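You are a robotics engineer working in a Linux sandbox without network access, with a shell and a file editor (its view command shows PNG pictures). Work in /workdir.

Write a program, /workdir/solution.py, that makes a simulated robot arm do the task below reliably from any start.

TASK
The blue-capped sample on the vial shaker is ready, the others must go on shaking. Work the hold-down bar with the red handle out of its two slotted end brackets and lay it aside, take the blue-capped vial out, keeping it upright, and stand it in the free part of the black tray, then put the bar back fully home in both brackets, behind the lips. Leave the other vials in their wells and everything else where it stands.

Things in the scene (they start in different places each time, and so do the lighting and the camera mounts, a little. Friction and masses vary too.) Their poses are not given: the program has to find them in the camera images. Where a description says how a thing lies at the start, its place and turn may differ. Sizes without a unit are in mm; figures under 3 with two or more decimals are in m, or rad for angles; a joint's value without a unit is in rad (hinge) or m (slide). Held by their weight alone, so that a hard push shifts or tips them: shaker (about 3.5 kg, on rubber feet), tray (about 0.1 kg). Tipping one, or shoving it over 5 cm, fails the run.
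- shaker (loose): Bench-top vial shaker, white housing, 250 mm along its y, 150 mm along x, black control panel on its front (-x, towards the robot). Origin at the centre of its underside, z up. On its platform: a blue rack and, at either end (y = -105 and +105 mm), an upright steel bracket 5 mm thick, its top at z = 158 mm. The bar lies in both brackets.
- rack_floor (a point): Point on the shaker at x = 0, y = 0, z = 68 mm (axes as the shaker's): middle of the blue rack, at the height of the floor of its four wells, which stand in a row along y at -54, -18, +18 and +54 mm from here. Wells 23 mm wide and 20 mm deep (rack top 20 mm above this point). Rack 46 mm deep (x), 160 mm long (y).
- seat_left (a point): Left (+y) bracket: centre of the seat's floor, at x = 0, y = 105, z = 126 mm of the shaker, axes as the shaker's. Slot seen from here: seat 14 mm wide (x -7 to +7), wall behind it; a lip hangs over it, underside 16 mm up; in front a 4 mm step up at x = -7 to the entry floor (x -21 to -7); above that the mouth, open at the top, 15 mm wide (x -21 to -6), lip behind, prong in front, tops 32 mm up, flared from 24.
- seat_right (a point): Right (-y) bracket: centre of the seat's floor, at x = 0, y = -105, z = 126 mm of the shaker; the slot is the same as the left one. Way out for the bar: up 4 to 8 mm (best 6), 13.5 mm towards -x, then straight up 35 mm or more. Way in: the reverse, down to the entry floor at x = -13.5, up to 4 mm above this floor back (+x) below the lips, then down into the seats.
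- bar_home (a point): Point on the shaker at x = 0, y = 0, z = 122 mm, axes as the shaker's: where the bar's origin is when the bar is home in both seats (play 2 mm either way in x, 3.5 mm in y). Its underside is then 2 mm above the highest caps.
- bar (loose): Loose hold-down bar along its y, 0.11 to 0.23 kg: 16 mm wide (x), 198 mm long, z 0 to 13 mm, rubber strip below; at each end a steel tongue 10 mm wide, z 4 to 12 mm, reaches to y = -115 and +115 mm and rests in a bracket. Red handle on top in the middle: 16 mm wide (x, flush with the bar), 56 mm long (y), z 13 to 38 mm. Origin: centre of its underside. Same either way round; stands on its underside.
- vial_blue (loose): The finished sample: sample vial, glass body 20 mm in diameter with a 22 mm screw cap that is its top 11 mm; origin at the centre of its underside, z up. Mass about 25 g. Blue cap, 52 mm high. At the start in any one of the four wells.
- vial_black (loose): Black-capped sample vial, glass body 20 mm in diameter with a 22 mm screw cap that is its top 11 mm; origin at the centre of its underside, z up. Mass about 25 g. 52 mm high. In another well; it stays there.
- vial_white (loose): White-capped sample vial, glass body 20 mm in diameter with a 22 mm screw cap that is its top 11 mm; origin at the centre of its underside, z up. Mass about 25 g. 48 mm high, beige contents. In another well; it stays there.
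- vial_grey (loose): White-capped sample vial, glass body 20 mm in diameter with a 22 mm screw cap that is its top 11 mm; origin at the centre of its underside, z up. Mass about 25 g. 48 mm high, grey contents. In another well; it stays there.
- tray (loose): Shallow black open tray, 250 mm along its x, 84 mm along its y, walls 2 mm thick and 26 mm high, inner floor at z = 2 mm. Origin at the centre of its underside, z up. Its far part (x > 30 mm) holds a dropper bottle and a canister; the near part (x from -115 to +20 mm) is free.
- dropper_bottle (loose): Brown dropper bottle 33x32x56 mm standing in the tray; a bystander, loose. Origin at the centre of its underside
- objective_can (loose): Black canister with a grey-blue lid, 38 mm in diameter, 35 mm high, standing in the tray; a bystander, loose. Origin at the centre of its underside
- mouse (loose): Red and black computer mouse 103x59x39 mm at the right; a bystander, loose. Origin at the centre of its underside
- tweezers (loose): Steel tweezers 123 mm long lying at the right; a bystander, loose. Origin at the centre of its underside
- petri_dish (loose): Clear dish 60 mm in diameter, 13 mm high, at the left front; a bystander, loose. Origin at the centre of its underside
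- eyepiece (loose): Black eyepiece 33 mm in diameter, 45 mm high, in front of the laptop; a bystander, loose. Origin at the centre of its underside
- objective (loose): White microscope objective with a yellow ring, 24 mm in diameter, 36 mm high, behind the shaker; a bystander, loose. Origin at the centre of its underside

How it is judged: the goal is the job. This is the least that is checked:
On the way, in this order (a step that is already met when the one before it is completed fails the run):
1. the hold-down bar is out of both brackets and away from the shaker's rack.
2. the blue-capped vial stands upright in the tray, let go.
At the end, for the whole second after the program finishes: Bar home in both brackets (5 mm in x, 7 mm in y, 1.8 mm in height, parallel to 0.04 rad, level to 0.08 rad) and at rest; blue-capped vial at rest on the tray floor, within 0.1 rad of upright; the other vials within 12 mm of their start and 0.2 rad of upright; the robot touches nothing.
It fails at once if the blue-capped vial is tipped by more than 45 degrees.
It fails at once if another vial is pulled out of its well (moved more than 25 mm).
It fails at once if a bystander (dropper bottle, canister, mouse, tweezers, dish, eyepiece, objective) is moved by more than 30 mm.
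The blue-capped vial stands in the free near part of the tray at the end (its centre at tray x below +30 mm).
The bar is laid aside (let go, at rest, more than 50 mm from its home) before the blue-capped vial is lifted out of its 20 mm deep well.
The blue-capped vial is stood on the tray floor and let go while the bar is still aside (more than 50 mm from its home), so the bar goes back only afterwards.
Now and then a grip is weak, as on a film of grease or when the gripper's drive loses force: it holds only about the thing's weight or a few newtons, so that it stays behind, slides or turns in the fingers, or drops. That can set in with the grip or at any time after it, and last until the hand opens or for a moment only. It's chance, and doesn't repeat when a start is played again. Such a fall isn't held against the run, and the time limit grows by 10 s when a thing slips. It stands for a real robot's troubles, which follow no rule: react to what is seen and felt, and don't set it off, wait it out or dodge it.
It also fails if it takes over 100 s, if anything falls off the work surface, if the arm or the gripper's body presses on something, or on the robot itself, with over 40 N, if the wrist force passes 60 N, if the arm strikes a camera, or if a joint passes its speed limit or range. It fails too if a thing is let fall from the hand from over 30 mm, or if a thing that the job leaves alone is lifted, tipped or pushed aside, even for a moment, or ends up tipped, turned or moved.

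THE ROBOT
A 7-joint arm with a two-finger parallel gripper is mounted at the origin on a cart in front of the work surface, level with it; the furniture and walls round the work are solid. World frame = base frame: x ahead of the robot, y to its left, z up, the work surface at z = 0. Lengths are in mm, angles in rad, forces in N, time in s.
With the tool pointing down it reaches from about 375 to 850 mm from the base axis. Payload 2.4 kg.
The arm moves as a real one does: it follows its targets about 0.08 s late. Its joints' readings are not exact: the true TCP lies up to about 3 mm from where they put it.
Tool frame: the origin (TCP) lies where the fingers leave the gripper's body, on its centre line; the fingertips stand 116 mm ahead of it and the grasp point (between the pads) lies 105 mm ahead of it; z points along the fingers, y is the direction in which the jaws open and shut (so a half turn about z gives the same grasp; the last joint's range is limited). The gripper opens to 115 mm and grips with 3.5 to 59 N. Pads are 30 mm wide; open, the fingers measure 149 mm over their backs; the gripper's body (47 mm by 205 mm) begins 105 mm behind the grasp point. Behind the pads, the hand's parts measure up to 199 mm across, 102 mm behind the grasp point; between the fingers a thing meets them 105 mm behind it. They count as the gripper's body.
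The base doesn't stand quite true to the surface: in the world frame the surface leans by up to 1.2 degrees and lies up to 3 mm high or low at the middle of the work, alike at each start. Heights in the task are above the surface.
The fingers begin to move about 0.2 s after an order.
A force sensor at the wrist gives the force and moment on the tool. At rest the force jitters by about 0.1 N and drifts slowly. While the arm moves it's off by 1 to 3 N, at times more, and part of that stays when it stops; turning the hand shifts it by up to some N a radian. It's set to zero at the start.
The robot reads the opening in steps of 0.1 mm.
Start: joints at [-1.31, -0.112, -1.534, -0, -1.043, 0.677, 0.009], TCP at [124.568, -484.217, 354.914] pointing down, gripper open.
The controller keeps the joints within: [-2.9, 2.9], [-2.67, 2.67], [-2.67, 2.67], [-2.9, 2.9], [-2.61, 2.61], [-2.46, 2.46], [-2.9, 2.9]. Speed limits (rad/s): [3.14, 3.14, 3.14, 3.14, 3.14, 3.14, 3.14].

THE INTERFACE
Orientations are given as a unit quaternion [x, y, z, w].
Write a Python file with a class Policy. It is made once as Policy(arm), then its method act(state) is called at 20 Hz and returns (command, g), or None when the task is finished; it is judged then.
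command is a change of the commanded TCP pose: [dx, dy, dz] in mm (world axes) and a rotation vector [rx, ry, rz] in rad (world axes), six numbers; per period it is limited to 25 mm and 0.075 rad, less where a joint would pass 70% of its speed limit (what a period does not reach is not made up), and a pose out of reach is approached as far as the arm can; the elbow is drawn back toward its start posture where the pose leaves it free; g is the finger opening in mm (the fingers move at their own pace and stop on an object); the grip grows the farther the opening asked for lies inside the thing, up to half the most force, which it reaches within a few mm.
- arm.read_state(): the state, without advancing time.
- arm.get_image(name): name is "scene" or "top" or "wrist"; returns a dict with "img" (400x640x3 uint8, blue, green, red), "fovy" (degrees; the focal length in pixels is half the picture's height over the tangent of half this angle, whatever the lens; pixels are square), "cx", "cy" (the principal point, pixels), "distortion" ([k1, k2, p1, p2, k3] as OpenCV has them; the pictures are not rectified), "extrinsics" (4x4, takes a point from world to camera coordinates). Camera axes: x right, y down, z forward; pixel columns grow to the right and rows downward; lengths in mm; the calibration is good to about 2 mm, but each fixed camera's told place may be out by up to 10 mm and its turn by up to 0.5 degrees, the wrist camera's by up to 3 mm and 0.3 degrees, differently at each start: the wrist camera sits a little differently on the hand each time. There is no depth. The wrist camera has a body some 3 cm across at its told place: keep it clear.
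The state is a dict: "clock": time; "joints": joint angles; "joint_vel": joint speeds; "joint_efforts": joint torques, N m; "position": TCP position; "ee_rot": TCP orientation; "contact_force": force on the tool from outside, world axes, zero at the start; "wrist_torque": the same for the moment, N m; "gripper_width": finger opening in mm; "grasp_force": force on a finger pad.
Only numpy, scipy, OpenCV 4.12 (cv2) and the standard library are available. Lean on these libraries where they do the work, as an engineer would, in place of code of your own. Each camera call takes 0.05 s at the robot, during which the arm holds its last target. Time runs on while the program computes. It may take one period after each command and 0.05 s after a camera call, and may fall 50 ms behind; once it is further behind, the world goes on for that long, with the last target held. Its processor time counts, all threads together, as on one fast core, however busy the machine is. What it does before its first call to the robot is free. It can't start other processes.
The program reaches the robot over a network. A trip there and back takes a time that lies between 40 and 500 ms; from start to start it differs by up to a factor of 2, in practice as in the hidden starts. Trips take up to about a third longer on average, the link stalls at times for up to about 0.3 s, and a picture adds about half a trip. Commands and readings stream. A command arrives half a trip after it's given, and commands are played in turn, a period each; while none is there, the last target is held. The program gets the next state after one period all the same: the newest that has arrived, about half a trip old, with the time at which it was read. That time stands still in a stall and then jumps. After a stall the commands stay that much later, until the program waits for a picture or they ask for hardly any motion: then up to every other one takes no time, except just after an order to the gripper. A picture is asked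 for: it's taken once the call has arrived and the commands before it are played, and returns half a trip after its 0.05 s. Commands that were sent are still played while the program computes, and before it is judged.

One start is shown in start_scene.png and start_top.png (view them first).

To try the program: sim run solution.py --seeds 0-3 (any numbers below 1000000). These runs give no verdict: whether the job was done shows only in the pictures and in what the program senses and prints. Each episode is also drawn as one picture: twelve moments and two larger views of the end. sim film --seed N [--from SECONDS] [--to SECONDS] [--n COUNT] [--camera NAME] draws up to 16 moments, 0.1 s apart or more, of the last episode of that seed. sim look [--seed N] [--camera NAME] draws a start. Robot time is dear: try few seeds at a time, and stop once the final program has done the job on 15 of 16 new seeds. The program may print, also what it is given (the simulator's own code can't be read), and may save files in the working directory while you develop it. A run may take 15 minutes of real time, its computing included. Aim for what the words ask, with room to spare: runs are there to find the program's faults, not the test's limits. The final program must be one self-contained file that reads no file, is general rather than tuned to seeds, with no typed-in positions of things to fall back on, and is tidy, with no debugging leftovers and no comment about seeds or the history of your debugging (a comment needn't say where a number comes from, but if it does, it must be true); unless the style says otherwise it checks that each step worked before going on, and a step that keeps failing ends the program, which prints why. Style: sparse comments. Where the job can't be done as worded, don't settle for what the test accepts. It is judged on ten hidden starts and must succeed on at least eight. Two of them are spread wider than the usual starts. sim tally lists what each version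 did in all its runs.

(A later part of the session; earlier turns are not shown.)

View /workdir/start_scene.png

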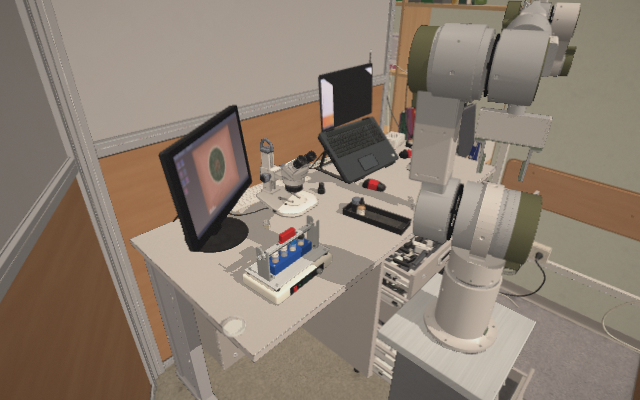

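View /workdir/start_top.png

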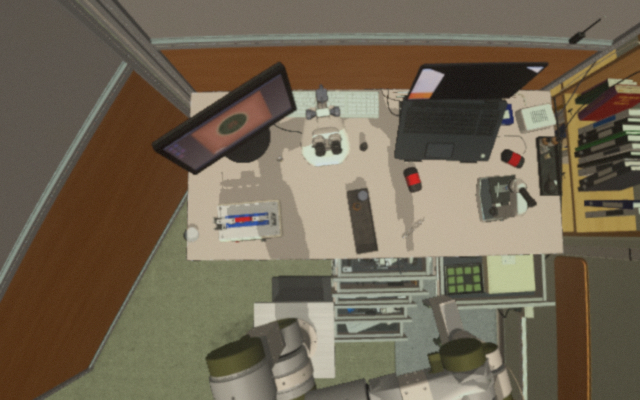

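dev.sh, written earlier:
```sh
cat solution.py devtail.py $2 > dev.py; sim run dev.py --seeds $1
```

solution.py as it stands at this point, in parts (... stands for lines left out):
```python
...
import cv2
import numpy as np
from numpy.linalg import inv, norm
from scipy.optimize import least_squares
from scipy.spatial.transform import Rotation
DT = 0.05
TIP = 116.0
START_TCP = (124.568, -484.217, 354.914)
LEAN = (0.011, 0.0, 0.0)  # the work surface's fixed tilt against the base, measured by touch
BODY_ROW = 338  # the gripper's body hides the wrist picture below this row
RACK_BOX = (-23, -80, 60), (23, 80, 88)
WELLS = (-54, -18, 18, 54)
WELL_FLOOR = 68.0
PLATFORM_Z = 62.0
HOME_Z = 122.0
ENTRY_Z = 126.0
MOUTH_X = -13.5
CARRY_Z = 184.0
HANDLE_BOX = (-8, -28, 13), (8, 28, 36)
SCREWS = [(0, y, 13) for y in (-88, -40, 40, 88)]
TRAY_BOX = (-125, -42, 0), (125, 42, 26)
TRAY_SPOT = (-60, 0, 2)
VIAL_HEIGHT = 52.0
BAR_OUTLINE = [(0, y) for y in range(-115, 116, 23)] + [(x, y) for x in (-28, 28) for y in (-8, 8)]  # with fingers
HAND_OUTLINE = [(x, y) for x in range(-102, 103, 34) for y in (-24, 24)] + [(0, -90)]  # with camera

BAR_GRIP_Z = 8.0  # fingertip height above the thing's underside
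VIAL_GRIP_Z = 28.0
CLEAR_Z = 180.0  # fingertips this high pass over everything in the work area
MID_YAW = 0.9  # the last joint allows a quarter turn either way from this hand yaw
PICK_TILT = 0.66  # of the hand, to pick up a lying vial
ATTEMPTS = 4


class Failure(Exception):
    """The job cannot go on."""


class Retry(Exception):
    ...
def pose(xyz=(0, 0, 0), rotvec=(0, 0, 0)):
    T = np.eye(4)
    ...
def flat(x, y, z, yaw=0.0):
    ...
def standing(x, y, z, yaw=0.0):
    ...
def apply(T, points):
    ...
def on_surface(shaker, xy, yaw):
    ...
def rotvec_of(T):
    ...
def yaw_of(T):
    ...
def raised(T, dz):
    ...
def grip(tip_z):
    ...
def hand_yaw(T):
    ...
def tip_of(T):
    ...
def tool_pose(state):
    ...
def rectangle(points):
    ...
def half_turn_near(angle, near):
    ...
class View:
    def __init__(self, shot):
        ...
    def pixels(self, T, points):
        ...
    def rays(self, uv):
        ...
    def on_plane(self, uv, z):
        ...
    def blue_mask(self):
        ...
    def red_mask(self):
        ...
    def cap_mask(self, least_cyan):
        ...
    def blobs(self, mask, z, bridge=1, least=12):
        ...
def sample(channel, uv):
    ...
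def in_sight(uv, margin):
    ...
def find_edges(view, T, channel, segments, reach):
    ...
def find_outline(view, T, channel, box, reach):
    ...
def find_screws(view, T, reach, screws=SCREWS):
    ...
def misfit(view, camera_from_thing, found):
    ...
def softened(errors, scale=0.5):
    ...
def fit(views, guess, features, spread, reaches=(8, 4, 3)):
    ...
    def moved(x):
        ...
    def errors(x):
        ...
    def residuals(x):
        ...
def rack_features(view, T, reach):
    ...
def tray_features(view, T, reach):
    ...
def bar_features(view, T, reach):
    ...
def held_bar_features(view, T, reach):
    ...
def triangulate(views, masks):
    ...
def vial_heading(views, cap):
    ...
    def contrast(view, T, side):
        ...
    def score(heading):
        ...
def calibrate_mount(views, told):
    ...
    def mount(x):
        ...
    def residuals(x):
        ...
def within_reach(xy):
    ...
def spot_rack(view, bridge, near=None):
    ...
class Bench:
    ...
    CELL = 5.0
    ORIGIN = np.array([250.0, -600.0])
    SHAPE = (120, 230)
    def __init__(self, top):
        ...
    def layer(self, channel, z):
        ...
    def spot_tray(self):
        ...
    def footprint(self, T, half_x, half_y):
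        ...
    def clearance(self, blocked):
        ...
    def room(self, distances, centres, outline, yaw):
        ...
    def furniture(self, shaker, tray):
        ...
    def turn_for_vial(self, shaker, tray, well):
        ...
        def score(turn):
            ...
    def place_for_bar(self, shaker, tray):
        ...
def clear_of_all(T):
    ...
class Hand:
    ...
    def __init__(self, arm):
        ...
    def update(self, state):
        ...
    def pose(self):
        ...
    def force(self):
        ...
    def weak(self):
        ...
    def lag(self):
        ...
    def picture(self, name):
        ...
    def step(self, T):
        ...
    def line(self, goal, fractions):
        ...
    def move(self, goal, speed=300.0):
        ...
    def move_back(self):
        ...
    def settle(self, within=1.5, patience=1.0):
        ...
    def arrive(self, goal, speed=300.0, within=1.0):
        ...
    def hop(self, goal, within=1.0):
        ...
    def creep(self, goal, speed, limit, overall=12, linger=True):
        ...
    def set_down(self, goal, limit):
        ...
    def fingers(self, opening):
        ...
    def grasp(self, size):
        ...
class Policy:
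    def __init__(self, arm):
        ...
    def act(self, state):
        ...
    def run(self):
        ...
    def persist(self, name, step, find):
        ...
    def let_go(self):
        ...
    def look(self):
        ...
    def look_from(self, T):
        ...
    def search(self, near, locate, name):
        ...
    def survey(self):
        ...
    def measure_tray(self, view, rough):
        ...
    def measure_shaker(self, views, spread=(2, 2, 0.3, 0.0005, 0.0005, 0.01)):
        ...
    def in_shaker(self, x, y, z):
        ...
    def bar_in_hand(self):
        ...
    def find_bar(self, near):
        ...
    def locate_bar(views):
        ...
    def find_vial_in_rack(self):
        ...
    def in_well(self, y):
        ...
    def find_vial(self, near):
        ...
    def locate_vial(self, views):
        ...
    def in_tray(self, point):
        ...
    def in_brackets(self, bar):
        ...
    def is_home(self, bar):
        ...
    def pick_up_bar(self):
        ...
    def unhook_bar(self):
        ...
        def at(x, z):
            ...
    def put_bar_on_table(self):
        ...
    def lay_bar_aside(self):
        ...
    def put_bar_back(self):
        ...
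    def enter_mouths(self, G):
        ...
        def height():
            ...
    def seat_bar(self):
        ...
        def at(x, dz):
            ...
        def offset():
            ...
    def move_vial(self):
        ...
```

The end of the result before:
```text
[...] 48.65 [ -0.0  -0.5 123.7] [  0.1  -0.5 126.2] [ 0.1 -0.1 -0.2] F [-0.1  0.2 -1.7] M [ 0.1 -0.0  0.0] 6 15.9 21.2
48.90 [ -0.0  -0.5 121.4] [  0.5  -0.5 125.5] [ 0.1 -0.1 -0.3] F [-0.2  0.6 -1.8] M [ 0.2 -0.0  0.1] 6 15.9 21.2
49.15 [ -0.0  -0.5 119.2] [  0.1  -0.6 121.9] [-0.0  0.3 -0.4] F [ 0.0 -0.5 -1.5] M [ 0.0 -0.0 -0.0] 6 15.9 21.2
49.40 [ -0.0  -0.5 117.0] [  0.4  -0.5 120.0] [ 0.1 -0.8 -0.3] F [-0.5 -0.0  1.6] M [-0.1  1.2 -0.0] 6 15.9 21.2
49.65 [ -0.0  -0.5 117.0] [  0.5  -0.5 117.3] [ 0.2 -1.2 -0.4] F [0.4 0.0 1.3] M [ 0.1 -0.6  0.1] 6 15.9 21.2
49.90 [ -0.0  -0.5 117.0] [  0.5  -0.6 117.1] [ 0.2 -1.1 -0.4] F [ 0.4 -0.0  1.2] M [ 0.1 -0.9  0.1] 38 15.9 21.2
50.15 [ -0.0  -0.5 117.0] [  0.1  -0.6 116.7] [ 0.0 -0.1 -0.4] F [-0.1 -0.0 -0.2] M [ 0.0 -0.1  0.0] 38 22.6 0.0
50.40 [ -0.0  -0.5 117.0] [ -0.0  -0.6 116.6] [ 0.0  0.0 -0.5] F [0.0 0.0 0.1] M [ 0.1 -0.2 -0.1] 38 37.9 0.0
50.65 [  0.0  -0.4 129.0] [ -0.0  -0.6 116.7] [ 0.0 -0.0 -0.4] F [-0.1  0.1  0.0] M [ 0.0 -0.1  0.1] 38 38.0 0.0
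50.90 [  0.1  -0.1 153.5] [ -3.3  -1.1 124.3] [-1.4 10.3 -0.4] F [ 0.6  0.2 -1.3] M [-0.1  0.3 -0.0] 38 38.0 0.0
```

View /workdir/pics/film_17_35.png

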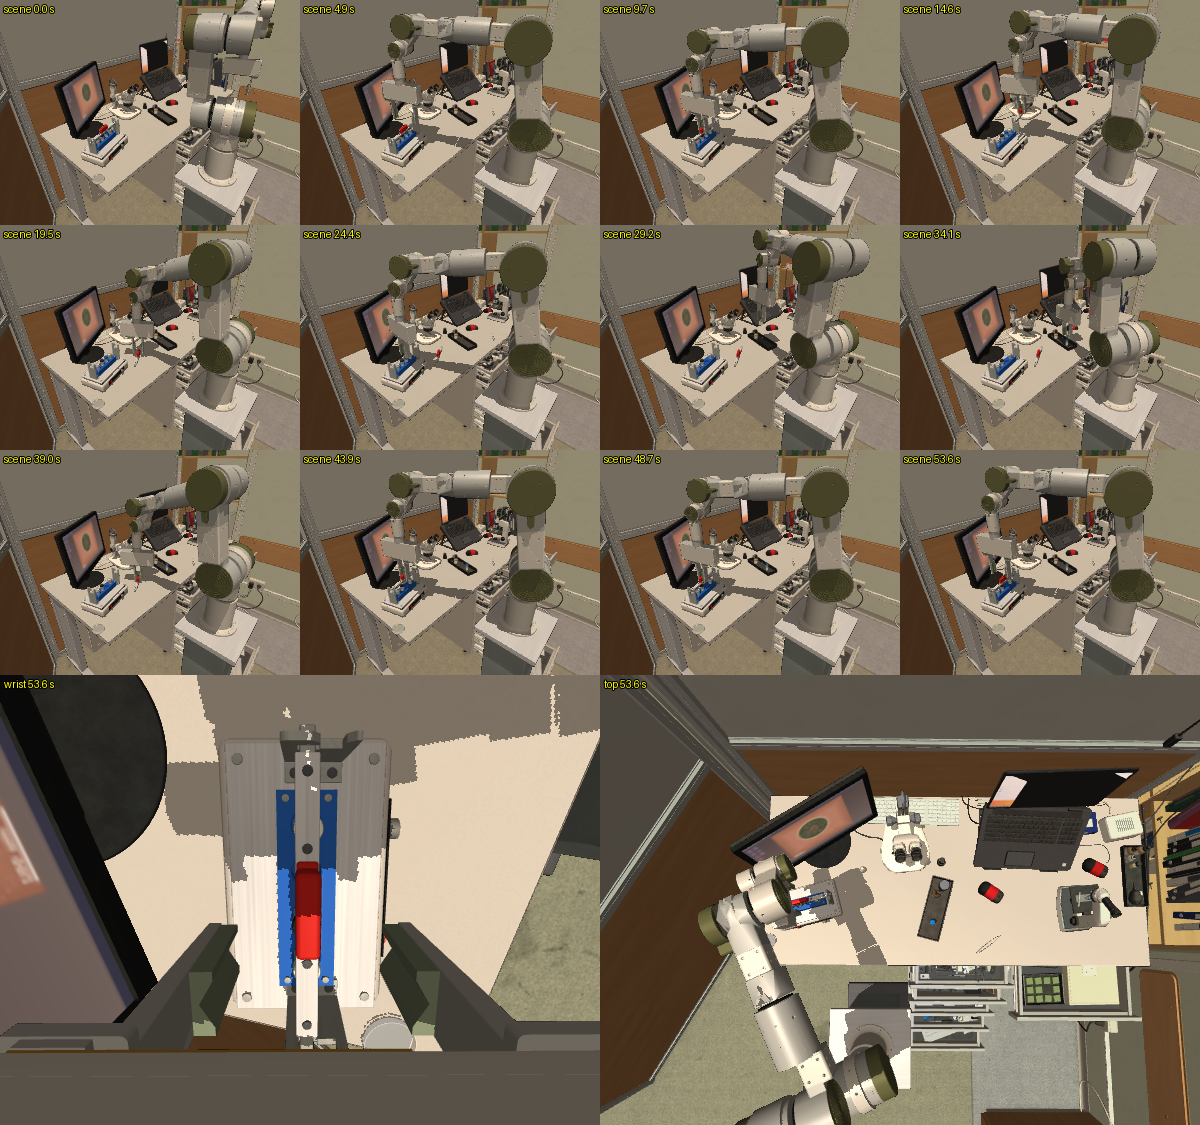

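```bash
cd /workdir; sed -n 378,650p solution.py; python3 - <<'E'
import ast,re
s=open('solution.py').read()
names=[n.name for n in ast.walk(ast.parse(s)) if isinstance(n,(ast.FunctionDef,ast.ClassDef))]+re.findall(r'^([A-Z_]+) =',s,re.M)
print('unused',[n for n in names if len(re.findall(r'\b'+n+r'\b',s))<2])
E
```

```text
        uv = self.top.pixels(flat(0, 0, z), np.c_[self.xy.reshape(-1, 2), np.zeros(np.prod(self.SHAPE))])
        return sample(channel, uv.reshape(*self.SHAPE, 2))

    def spot_tray(self):
        """Rough tray pose: the best match of a dark rectangle in a bright frame."""
        dark = 1 - np.clip(self.layer(self.top.grey, 20) / self.table_grey, 0.25, 0.75)
        offsets = self.CELL * (np.moveaxis(np.indices((61, 61)), 0, -1) - 30)
        options = []
        for yaw in np.arange(-0.9, 0.91, 0.04):
            outside = (abs(offsets @ flat(0, 0, 0, yaw)[:2, :2]) - TRAY_BOX[1][:2]).max(-1)
            inside, frame = outside < 0, (outside > 0) & (outside < 15)
            match = cv2.filter2D(dark, -1, np.float32(inside / inside.sum() - frame / frame.sum()))
            match[self.xy[..., 0] < 380] = 0
            options.append((match.max(), self.xy.reshape(-1, 2)[match.argmax()], yaw))
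        match, centre, yaw = max(options, key=lambda o: o[0])
        return standing(*centre, 0, yaw) if match > 0.15 else None

    def footprint(self, T, half_x, half_y):
        local = (self.xy - T[:2, 3]) @ T[:2, :2]
        return (abs(local[..., 0]) <= half_x) & (abs(local[..., 1]) <= half_y)

    def clearance(self, blocked):
        return cv2.distanceTransform(np.uint8(~blocked), cv2.DIST_L2, 5) * self.CELL

    def room(self, distances, centres, outline, yaw):
        points = centres[:, None] + np.array(outline) @ flat(0, 0, 0, yaw)[:2, :2].T
        return sample(distances, ((points - self.ORIGIN) / self.CELL)[..., ::-1]).min(1)

    def furniture(self, shaker, tray):
        """Where dark things such as the monitor may stand as high as the hand."""
        near_known = self.footprint(shaker, 95, 165) | self.footprint(tray, 150, 70)
        dark = np.minimum(self.layer(self.top.grey, 120), self.layer(self.top.grey, 220)) < 0.35 * self.table_grey
        return dark & ~near_known & (self.xy[..., 0] > 420)

    def turn_for_vial(self, shaker, tray, well):
        """How far to turn the hand over a well to keep its body off the furniture."""
        distances = self.clearance(self.furniture(shaker, tray))
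        least_yaw = np.arctan2(well[1, 3], well[0, 3]) - 1.2  # near the last joint's limit

        def score(turn):
            room = self.room(distances, well[None, :2, 3], HAND_OUTLINE, yaw_of(well) + turn)[0]
            return min(room, 25) - 10 * abs(turn)

        return max((t for t in (0, -0.2, 0.2, -0.4, 0.4) if t >= 0 or yaw_of(well) + t > least_yaw), key=score)

    def place_for_bar(self, shaker, tray):
        """The roomiest place on the table for the bar, the fingers and the hand above them."""
        known = self.footprint(shaker, 85, 127) | self.footprint(tray, 127, 44)
        tall = self.footprint(shaker, 26, 108) | self.furniture(shaker, tray)
        level = cv2.medianBlur(np.uint8(self.grey), 15).astype(np.float32)
        unsure = (self.grey < 0.75 * self.table_grey) | (abs(self.grey - level) > 0.07 * self.table_grey)
        unsure |= self.xy[..., 0] > self.xy[known, 0].max() + 30
        to_low, to_tall, to_unsure = map(self.clearance, (known | (self.xy[..., 0] < 350), tall, unsure & ~known))
        centres = self.xy[::2, ::2].reshape(-1, 2)
        between = (shaker[:2, 3] + tray[:2, 3]) / 2
        centres = centres[(norm(centres, axis=1) > 410) & (norm(centres - between, axis=1) < 300)
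                          & (centres[:, 0] < between[0] + 60)]
        options = []
        for turn in np.arange(-0.3, 2.0, 0.15):
            yaw = yaw_of(shaker) + turn
            sure = np.minimum(self.room(to_low, centres, BAR_OUTLINE, yaw),
                              self.room(to_tall, centres, HAND_OUTLINE + BAR_OUTLINE, yaw) - 5)
            score = (np.minimum(sure, 35) + 2 * np.minimum(sure, 18)
                     + 0.6 * np.minimum(self.room(to_unsure, centres, BAR_OUTLINE, yaw), 25)
                     - 0.06 * norm(centres - between, axis=1) - 3 * abs(turn))
            best = score.argmax()
            options.append((score[best], sure[best], centres[best], turn))
        _, sure, centre, turn = max(options, key=lambda o: o[0])
        if sure < 10:
            raise Failure("there is no room to lay the bar aside")
        return on_surface(shaker, centre, yaw_of(shaker) + turn)


# ---------------------------------------------------------------- motion

def clear_of_all(T):
    return raised(T, max(0, CLEAR_Z - tip_of(T)[2]))


class Hand:
    """Motion primitives. The generators yield one pose change per period."""

    def __init__(self, arm):
        self.arm = arm
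        self.state = arm.read_state()
        self.fresh = True
        self.target = flat(*START_TCP[:2], 0, hand_yaw(self.pose)) @ grip(START_TCP[2] - TIP)
        self.opening = 115.0
        self.held_width = None
        self.trips = []

    def update(self, state):
        self.fresh = state["clock"] > self.state["clock"]
        self.state = state

    @property
    def pose(self):
        return tool_pose(self.state)

    @property
    def force(self):
        return self.state["contact_force"]

    @property
    def weak(self):
        return self.state["grasp_force"] < 15

    @property
    def lag(self):
        """Time until an order shows in the readings."""
        return np.median(self.trips) + 0.1

    def picture(self, name):
        before = self.state["clock"]
        shot = self.arm.get_image(name)
        self.update(self.arm.read_state())
        self.trips.append(np.clip((self.state["clock"] - before - DT) / 1.5, 0.04, 0.7))
        return shot

    def step(self, T):
        command = np.r_[T[:3, 3] - self.target[:3, 3], rotvec_of(T @ inv(self.target))]
        self.target = T
        yield command
        if self.held_width is not None and self.state["gripper_width"] < self.held_width - 5:
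            self.held_width = None
            raise Retry("it slipped out of the fingers")

    def line(self, goal, fractions):
        start = self.target
        spin = hand_yaw(goal) - hand_yaw(start)
        tilt = rotvec_of(inv(flat(0, 0, 0, spin) @ start) @ goal)
        path = [flat(0, 0, 0, s * spin) @ start @ pose(rotvec=s * tilt) for s in fractions]
        for s, T in zip(fractions, path):
            T[:3, 3] = start[:3, 3] + s * (goal[:3, 3] - start[:3, 3])
        return path

    def move(self, goal, speed=300.0):
        distance = norm(goal[:3, 3] - self.target[:3, 3])
        spin = abs(hand_yaw(goal) - hand_yaw(self.target))
        tilt = norm(goal[2, :3] - self.target[2, :3])
        seconds = max(1.5 * distance / speed, np.sqrt(distance / speed / 1.2), 1.25 * np.hypot(spin, 1.6 * tilt))
        s = np.linspace(0, 1, int(seconds / DT) + 2)[1:]
        limit = max(15, norm(self.force) + 5)
        for T in self.line(goal, s * s * (3 - 2 * s)):
            yield from self.step(T)
            if norm(self.force) > limit:
                yield from self.move_back()
                if self.held_width is not None:
                    yield from self.creep(raised(self.target, 10 - tip_of(self.target)[2]), 30, 4)
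                raise Retry("the hand ran into something")

    def move_back(self):
        """Withdraw the orders that ran ahead of the readings."""
        goal = self.pose
        count = int(norm(goal[:3, 3] - self.target[:3, 3]) / 20) + 1
        for T in self.line(goal, np.linspace(0, 1, count + 1)[1:]):
            yield from self.step(T)

    def settle(self, within=1.5, patience=1.0):
        """Wait until the arm is still and near its target, or held off it."""
        start, trail = self.state["clock"] + self.lag, []
        while self.state["clock"] < start + patience:
            yield from self.step(self.target)
            if self.fresh and self.state["clock"] >= start:
                trail.append(self.state["position"])
                still = len(trail) >= 3 and np.ptp(trail[-3:], axis=0).max() < within / 3
                if still and norm(trail[-1] - self.target[:3, 3]) < within:
                    return

    def arrive(self, goal, speed=300.0, within=1.0):
        yield from self.move(goal, speed)
        yield from self.settle(within)
        if norm(tip_of(self.pose) - tip_of(goal)) > 4 and norm(self.force) < 5:
            self.target = self.pose
            yield from self.move(goal, speed)
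            yield from self.settle(within)

    def hop(self, goal, within=1.0):
        """Go to the goal with the empty hand, over the top of everything."""
        if norm(goal[:2, 3] - self.target[:2, 3]) > 15:
            yield from self.move(clear_of_all(self.target), 400)
            yield from self.move(clear_of_all(goal), 400)
        yield from self.arrive(goal, 400, within)

    def creep(self, goal, speed, limit, overall=12, linger=True):
        """Move slowly until the force against the motion, or in all, grows too large.

        Returns whether the way was free.
        """
        base, way = self.force, goal[:3, 3] - self.target[:3, 3]
        path = self.line(goal, np.linspace(0, 1, int(norm(way) / speed / DT) + 2)[1:])
        path += [goal] * (int(self.lag / DT + 2) if linger else 0)
        while path:
            yield from self.step(path.pop(0) if self.fresh else self.target)
            if (base - self.force) @ way > limit * norm(way) or norm(self.force) > norm(base) + overall:
                yield from self.move_back()
                return False
        return True

    def set_down(self, goal, limit):
        """Lower what is held until it rests; it may have slid down in the fingers."""
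        yield from self.arrive(raised(goal, 32), within=3)
        if (yield from self.creep(raised(goal, 4), 30, limit + 1, linger=False)):
            yield from self.creep(raised(goal, -5), 8, limit)

    def fingers(self, opening):
        """Order an opening and wait until the fingers have stopped."""
        self.opening, self.held_width = opening, None
        start, widths = self.state["clock"] + self.lag + 0.25, []
        while self.state["clock"] < start + 1.4:
            yield from self.step(self.target)
            if self.fresh and self.state["clock"] > start:
                widths.append(self.state["gripper_width"])
                gap = widths[-1] - opening
                arrived = abs(gap) < 1 or (gap > 0 and self.state["grasp_force"] > 0.2)
                if arrived and len(widths) >= 3 and np.ptp(widths[-3:]) < 0.3:
                    break
        return self.state["gripper_width"]

    def grasp(self, size):
        width = yield from self.fingers(size - 10)
        if abs(width - size) < 3 and self.weak:
            yield from self.fingers(size + 8)
            width = yield from self.fingers(size - 10)
        if abs(width - size) > 3:
            raise Retry(f"the fingers closed to {width:.1f} mm")
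        self.held_width = width


# ---------------------------------------------------------------- the job

class Policy:
    def __init__(self, arm):
        self.hand = Hand(arm)
        self.mount = self.told_mount = self.bench = self.cap_cyan = None
        self.shaker = self.tray = self.bar = self.aside = self.vial = None
        self.job = self.run()

    def act(self, state):
        self.hand.update(state)
        command = next(self.job, None)
        return None if command is None else (command, self.hand.opening)

    def run(self):
        try:
            yield from self.survey()
            yield from self.persist("laying the bar aside", self.lay_bar_aside, self.find_bar)
            yield from self.persist("moving the vial", self.move_vial, self.find_vial)
            yield from self.persist("putting the bar back", self.put_bar_back, self.find_bar)
            print("done")
        except (Failure, Retry) as reason:
            print(f"stopped: {reason}")

    def persist(self, name, step, find):
        lost_at = None
        for _ in range(ATTEMPTS):
            try:
                if lost_at is not None:
                    yield from self.let_go()
                    yield from find(lost_at)
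                yield from step()
                return
            except Retry as reason:
                print(f"{name}: {reason}")
                lost_at = tip_of(self.hand.pose)
        yield from self.let_go()
        raise Failure(f"{name} failed {ATTEMPTS} times")

    def let_go(self):
        hand = self.hand
        yield from hand.fingers(max(hand.opening, hand.state["gripper_width"] + 14))
        yield from hand.move(hand.target @ flat(0, 0, -35), 100)
        yield from hand.move(clear_of_all(hand.target))
unused ['Policy', 'act']
```

```bash
cd /workdir; python3 - <<'E'
s=open('solution.py').read()
s=s.replace("ATTEMPTS = 4\n","NEAREST_X = 350.0  # nothing is laid nearer to the robot than this\nATTEMPTS = 4\n").replace("self.xy[..., 0] < 350","self.xy[..., 0] < NEAREST_X")
open('solution.py','w').write(s)
E
sim run solution.py --seeds 100-103; sim run solution.py --seeds 104-107
```

```text
seed 100: ran (50.13 s, 0.23 s of it while the program computed)
  peaks (forces smoothed over 0.04 s; joint_speed as a share of its limit): {'wrist_N': 9.97, 'joint_speed': 0.53}
  printed:
    done
seed 101: ran (51.43 s, 0.22 s of it while the program computed)
  peaks (forces smoothed over 0.04 s; joint_speed as a share of its limit): {'wrist_N': 9.73, 'joint_speed': 0.33}
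  printed:
    done
seed 102: ran (53.41 s, 0.23 s of it while the program computed)
  peaks (forces smoothed over 0.04 s; joint_speed as a share of its limit): {'wrist_N': 10.91, 'joint_speed': 0.3}
  printed:
    done
seed 103: ran (48.08 s, 0.24 s of it while the program computed)
  peaks (forces smoothed over 0.04 s; joint_speed as a share of its limit): {'wrist_N': 10.39, 'joint_speed': 0.39}
  printed:
    done
seed 100 drawn, picture: /workdir/pics/film_21_100.png
seed 101 drawn, picture: /workdir/pics/film_21_101.png
seed 102 drawn, picture: /workdir/pics/film_21_102.png
seed 103 drawn, picture: /workdir/pics/film_21_103.png
4 run
seed 104: ran (61.23 s, 0.23 s of it while the program computed)
  peaks (forces smoothed over 0.04 s; joint_speed as a share of its limit): {'wrist_N': 13.04, 'joint_speed': 0.44}
  printed:
    laying the bar aside: the grip does not lift the bar
    done
seed 105: ran (52.73 s, 0.23 s of it while the program computed)
  peaks (forces smoothed over 0.04 s; joint_speed as a share of its limit): {'wrist_N': 12.8, 'joint_speed': 0.31}
  printed:
    done
seed 106: ran (51.25 s, 0.23 s of it while the program computed)
  peaks (forces smoothed over 0.04 s; joint_speed as a share of its limit): {'wrist_N': 9.15, 'joint_speed': 0.55}
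  printed:
    done
seed 107: ran (54.27 s, 0.23 s of it while the program computed)
  peaks (forces smoothed over 0.04 s; joint_speed as a share of its limit): {'wrist_N': 8.3, 'joint_speed': 0.33}
  printed:
    done
seed 104 drawn, picture: /workdir/pics/film_25_104.png
seed 105 drawn, picture: /workdir/pics/film_25_105.png
seed 106 drawn, picture: /workdir/pics/film_25_106.png
seed 107 drawn, picture: /workdir/pics/film_25_107.png
4 run
```

```bash
cd /workdir; cat > ends.py <<'E'
import sys,glob,os,cv2,numpy as np
O=[]
for s in sys.argv[1:]:
    f=max(glob.glob(f'pics/film_*_{s}.png'),key=os.path.getmtime); I=cv2.imread(f)[675:]
    a=cv2.resize(I[30:400,200:410],None,fx=1.3,fy=1.3); b=cv2.resize(I[100:300,750:1050],(720,a.shape[0]),interpolation=cv2.INTER_CUBIC)
    o=np.hstack([a,b]); cv2.putText(o,s,(4,20),0,.7,(0,0,255),2); O.append(o)
cv2.imwrite('m.png',np.vstack([np.hstack(O[i:i+2]) for i in range(0,len(O),2)]))
E
python3 ends.py 100 101 102 103 104 105 106 107
```

View /workdir/m.png

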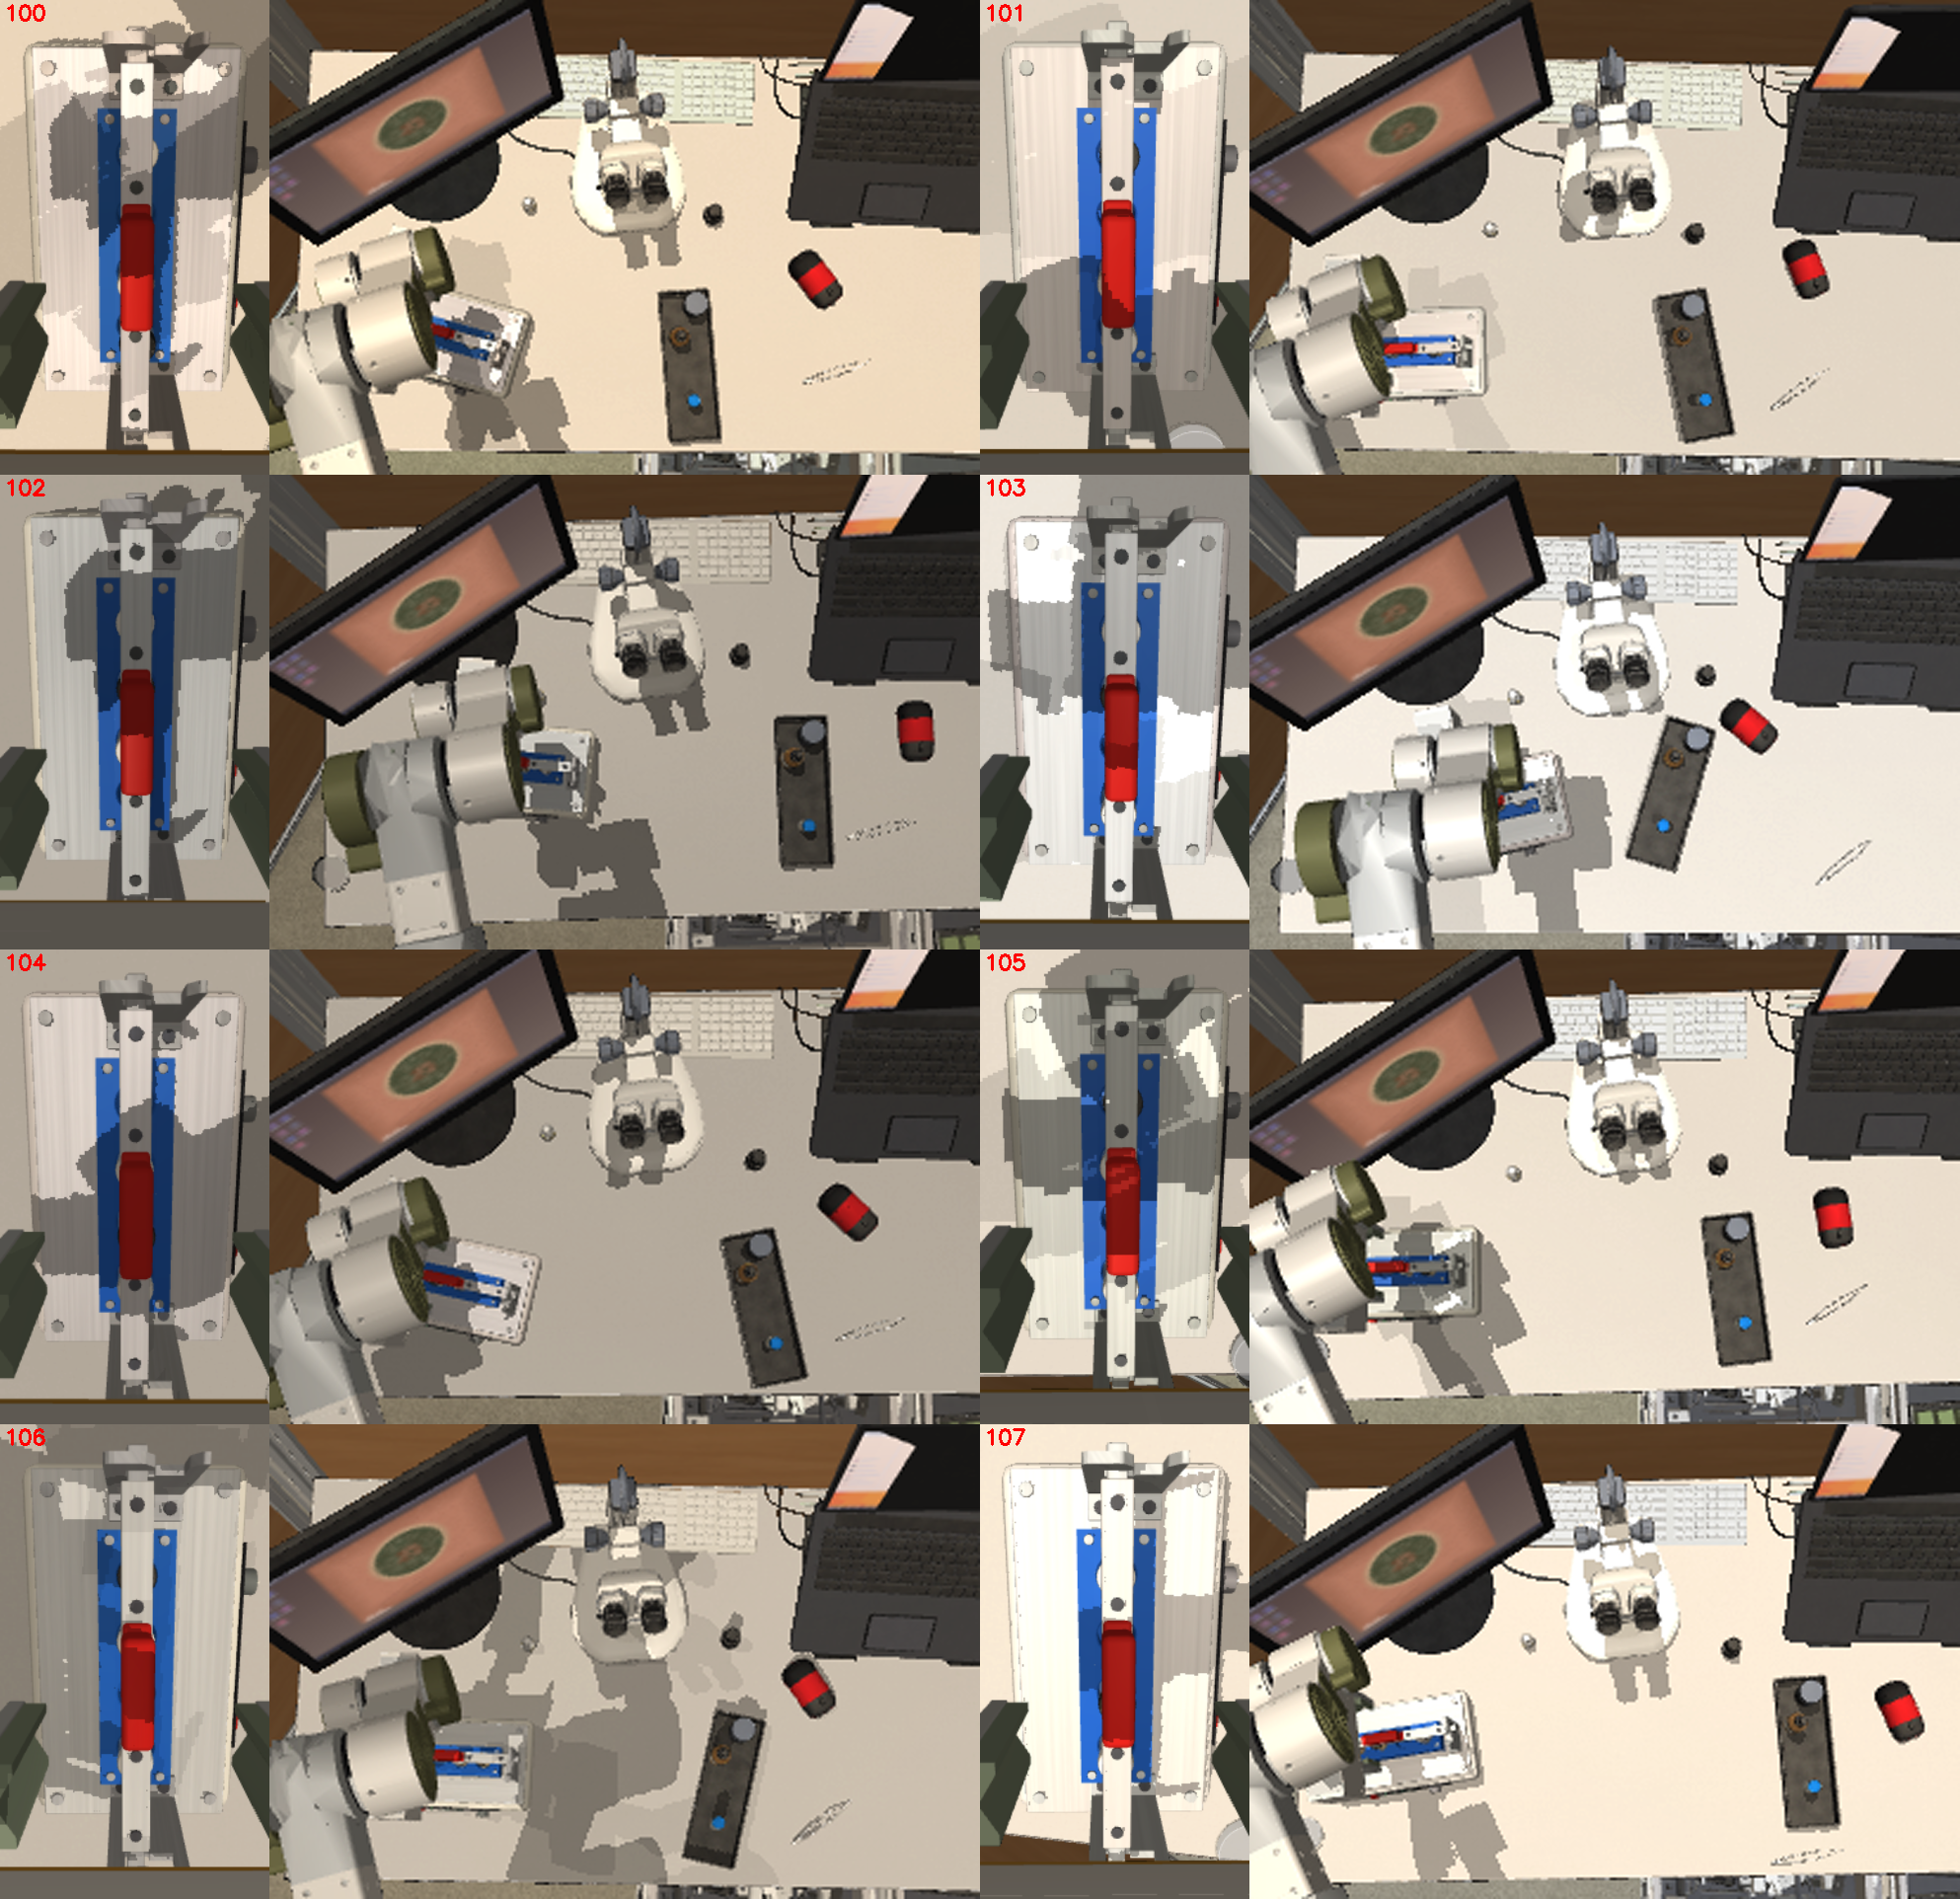

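```bash
cd /workdir; sim run solution.py --seeds 108-111 | grep -v drawn; sim run solution.py --seeds 112-115 | grep -v drawn; python3 ends.py 108 109 110 111 112 113 114 115
```

View /workdir/m.png

```text
seed 108: ran (51.04 s, 0.13 s of it while the program computed)
  peaks (forces smoothed over 0.04 s; joint_speed as a share of its limit): {'wrist_N': 12.46, 'joint_speed': 0.38}
  printed:
    done
seed 109: ran (52.65 s, 0.2 s of it while the program computed)
  peaks (forces smoothed over 0.04 s; joint_speed as a share of its limit): {'wrist_N': 12.0, 'joint_speed': 0.37}
  printed:
    done
seed 110: ran (50.25 s, 0.25 s of it while the program computed)
  peaks (forces smoothed over 0.04 s; joint_speed as a share of its limit): {'wrist_N': 12.47, 'joint_speed': 0.43}
  printed:
    done
seed 111: ran (52.51 s, 0.28 s of it while the program computed)
  peaks (forces smoothed over 0.04 s; joint_speed as a share of its limit): {'wrist_N': 11.71, 'joint_speed': 0.53}
  printed:
    done
4 run
seed 112: ran (51.94 s, 0.23 s of it while the program computed)
  peaks (forces smoothed over 0.04 s; joint_speed as a share of its limit): {'wrist_N': 9.35, 'joint_speed': 0.5}
  printed:
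    done
seed 113: ran (50.42 s, 0.21 s of it while the program computed)
  peaks (forces smoothed over 0.04 s; joint_speed as a share of its limit): {'wrist_N': 9.04, 'joint_speed': 0.33}
  printed:
    done
seed 114: ran (53.66 s, 0.24 s of it while the program computed)
  peaks (forces smoothed over 0.04 s; joint_speed as a share of its limit): {'wrist_N': 10.43, 'joint_speed': 0.45}
  printed:
    done
seed 115: ran (53.22 s, 0.23 s of it while the program computed)
  peaks (forces smoothed over 0.04 s; joint_speed as a share of its limit): {'wrist_N': 13.6, 'joint_speed': 0.37}
  printed:
    done
4 run
```

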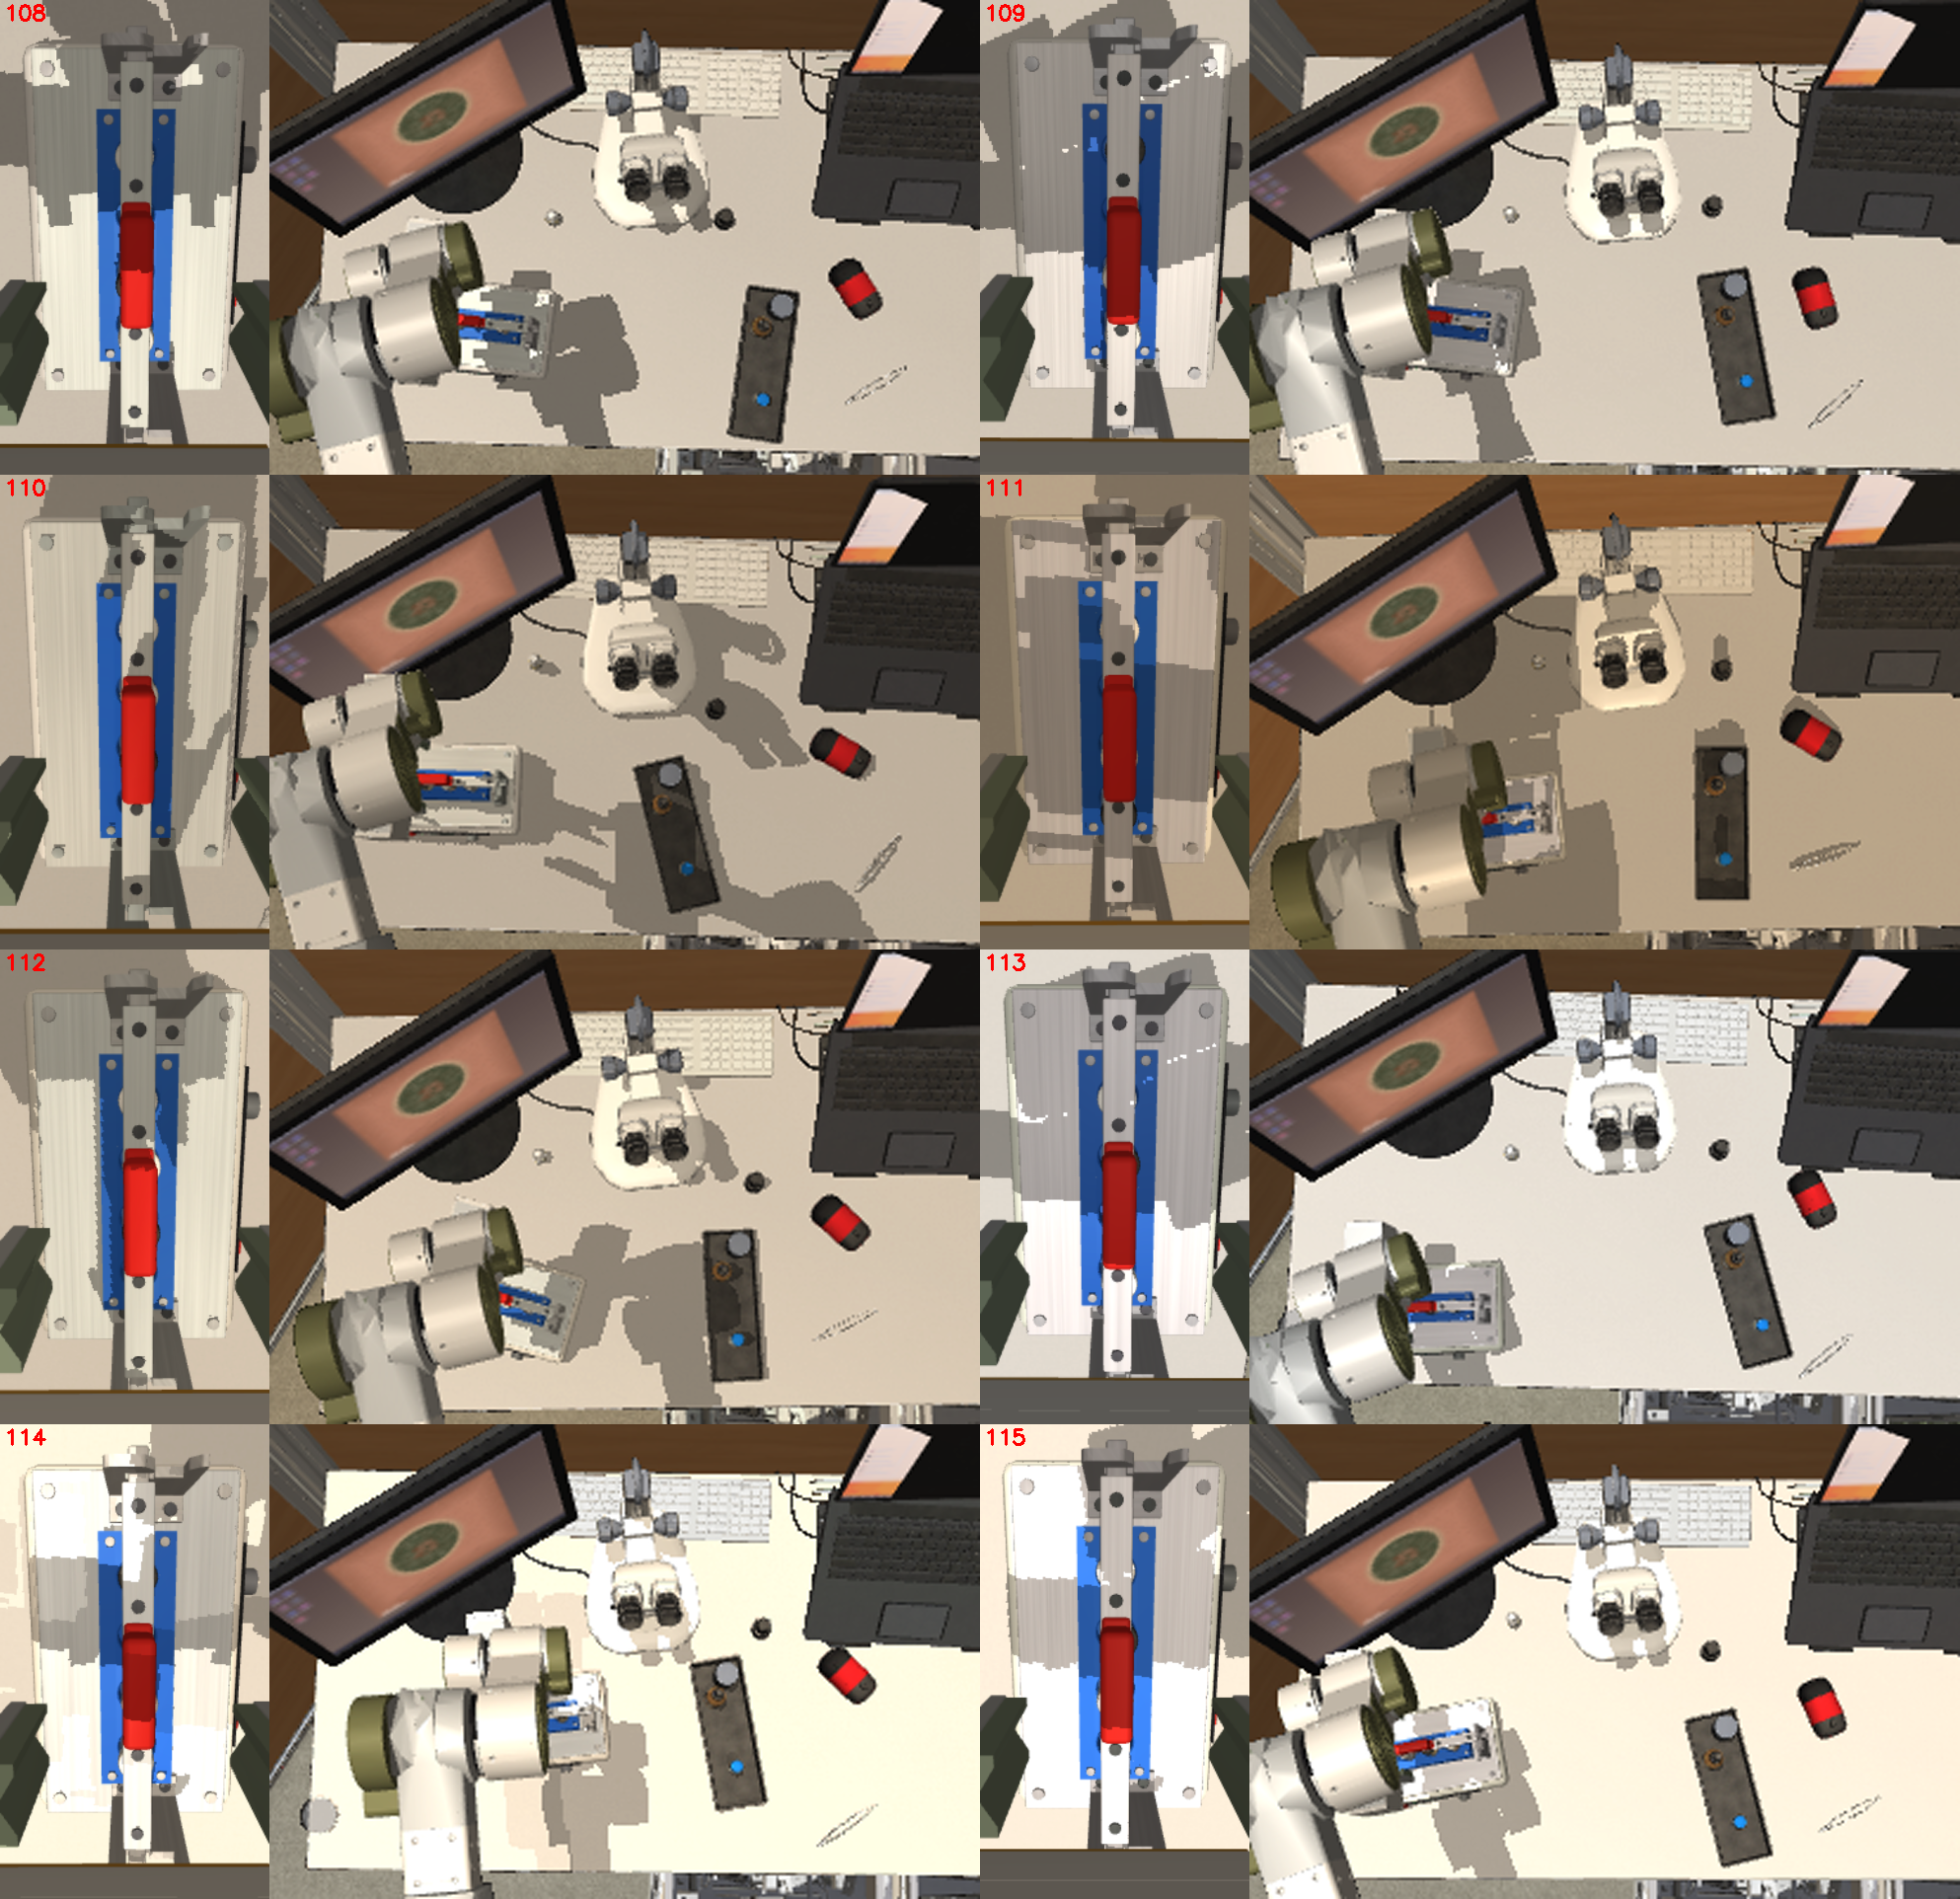

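```bash
cd /workdir; sim tally | tail -30; mkdir -p dev && mv t[0-9].py i[0-9].py head.py tail.py vis.py probe.py dev.py devtail.py dev.sh mk.sh load.py plot.py sheet.py ends.py m.png m2.png data dev/; rm -rf __pycache__; ls; grep -n "open(\|pickle\|seed" solution.py
```

```text
version 1, probe.py: 1 runs, on seeds 0; peak wrist force 0 N, highest fall 0 mm, largest shift of a thing to be left alone 1 mm
version 2, probe.py: 1 runs, on seeds 0; peak wrist force 3 N, highest fall 0 mm, largest shift of a thing to be left alone 1 mm
version 3, dev.py: 1 runs, on seeds 1; peak wrist force 14 N, highest fall 0 mm, largest shift of a thing to be left alone 1 mm
version 4, dev.py: 3 runs, on seeds 2-4; peak wrist force 7 N, highest fall 2 mm, largest shift of a thing to be left alone 1 mm
version 5, dev.py: 2 runs, on seeds 2-3; peak wrist force 11 N, highest fall 0 mm, largest shift of a thing to be left alone 1 mm
version 6, dev.py: 1 runs, on seeds 5; peak wrist force 39 N, highest fall 0 mm, largest shift of a thing to be left alone 1 mm
version 7, dev.py: 1 runs, on seeds 6; peak wrist force 10 N, highest fall 95 mm, largest shift of a thing to be left alone 1 mm
version 8, dev.py: 1 runs, on seeds 5; peak wrist force 10 N, highest fall 147 mm, largest shift of a thing to be left alone 1 mm
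version 9, dev.py: 1 runs, on seeds 7; peak wrist force 14 N, highest fall 145 mm, largest shift of a thing to be left alone 1 mm
version 10, dev.py: 1 runs, on seeds 8; peak wrist force 21 N, highest fall 12 mm, largest shift of a thing to be left alone 1 mm
version 11, dev.py: 4 runs, on seeds 20,34-36; peak wrist force 14 N, highest fall 0 mm, largest shift of a thing to be left alone 1 mm
version 12, solution.py as it stands: 16 runs, on seeds 100-115; peak wrist force 14 N, highest fall 0 mm, largest shift of a thing to be left alone 1 mm
dev
pics
solution.py
start_scene.png
start_top.png
```

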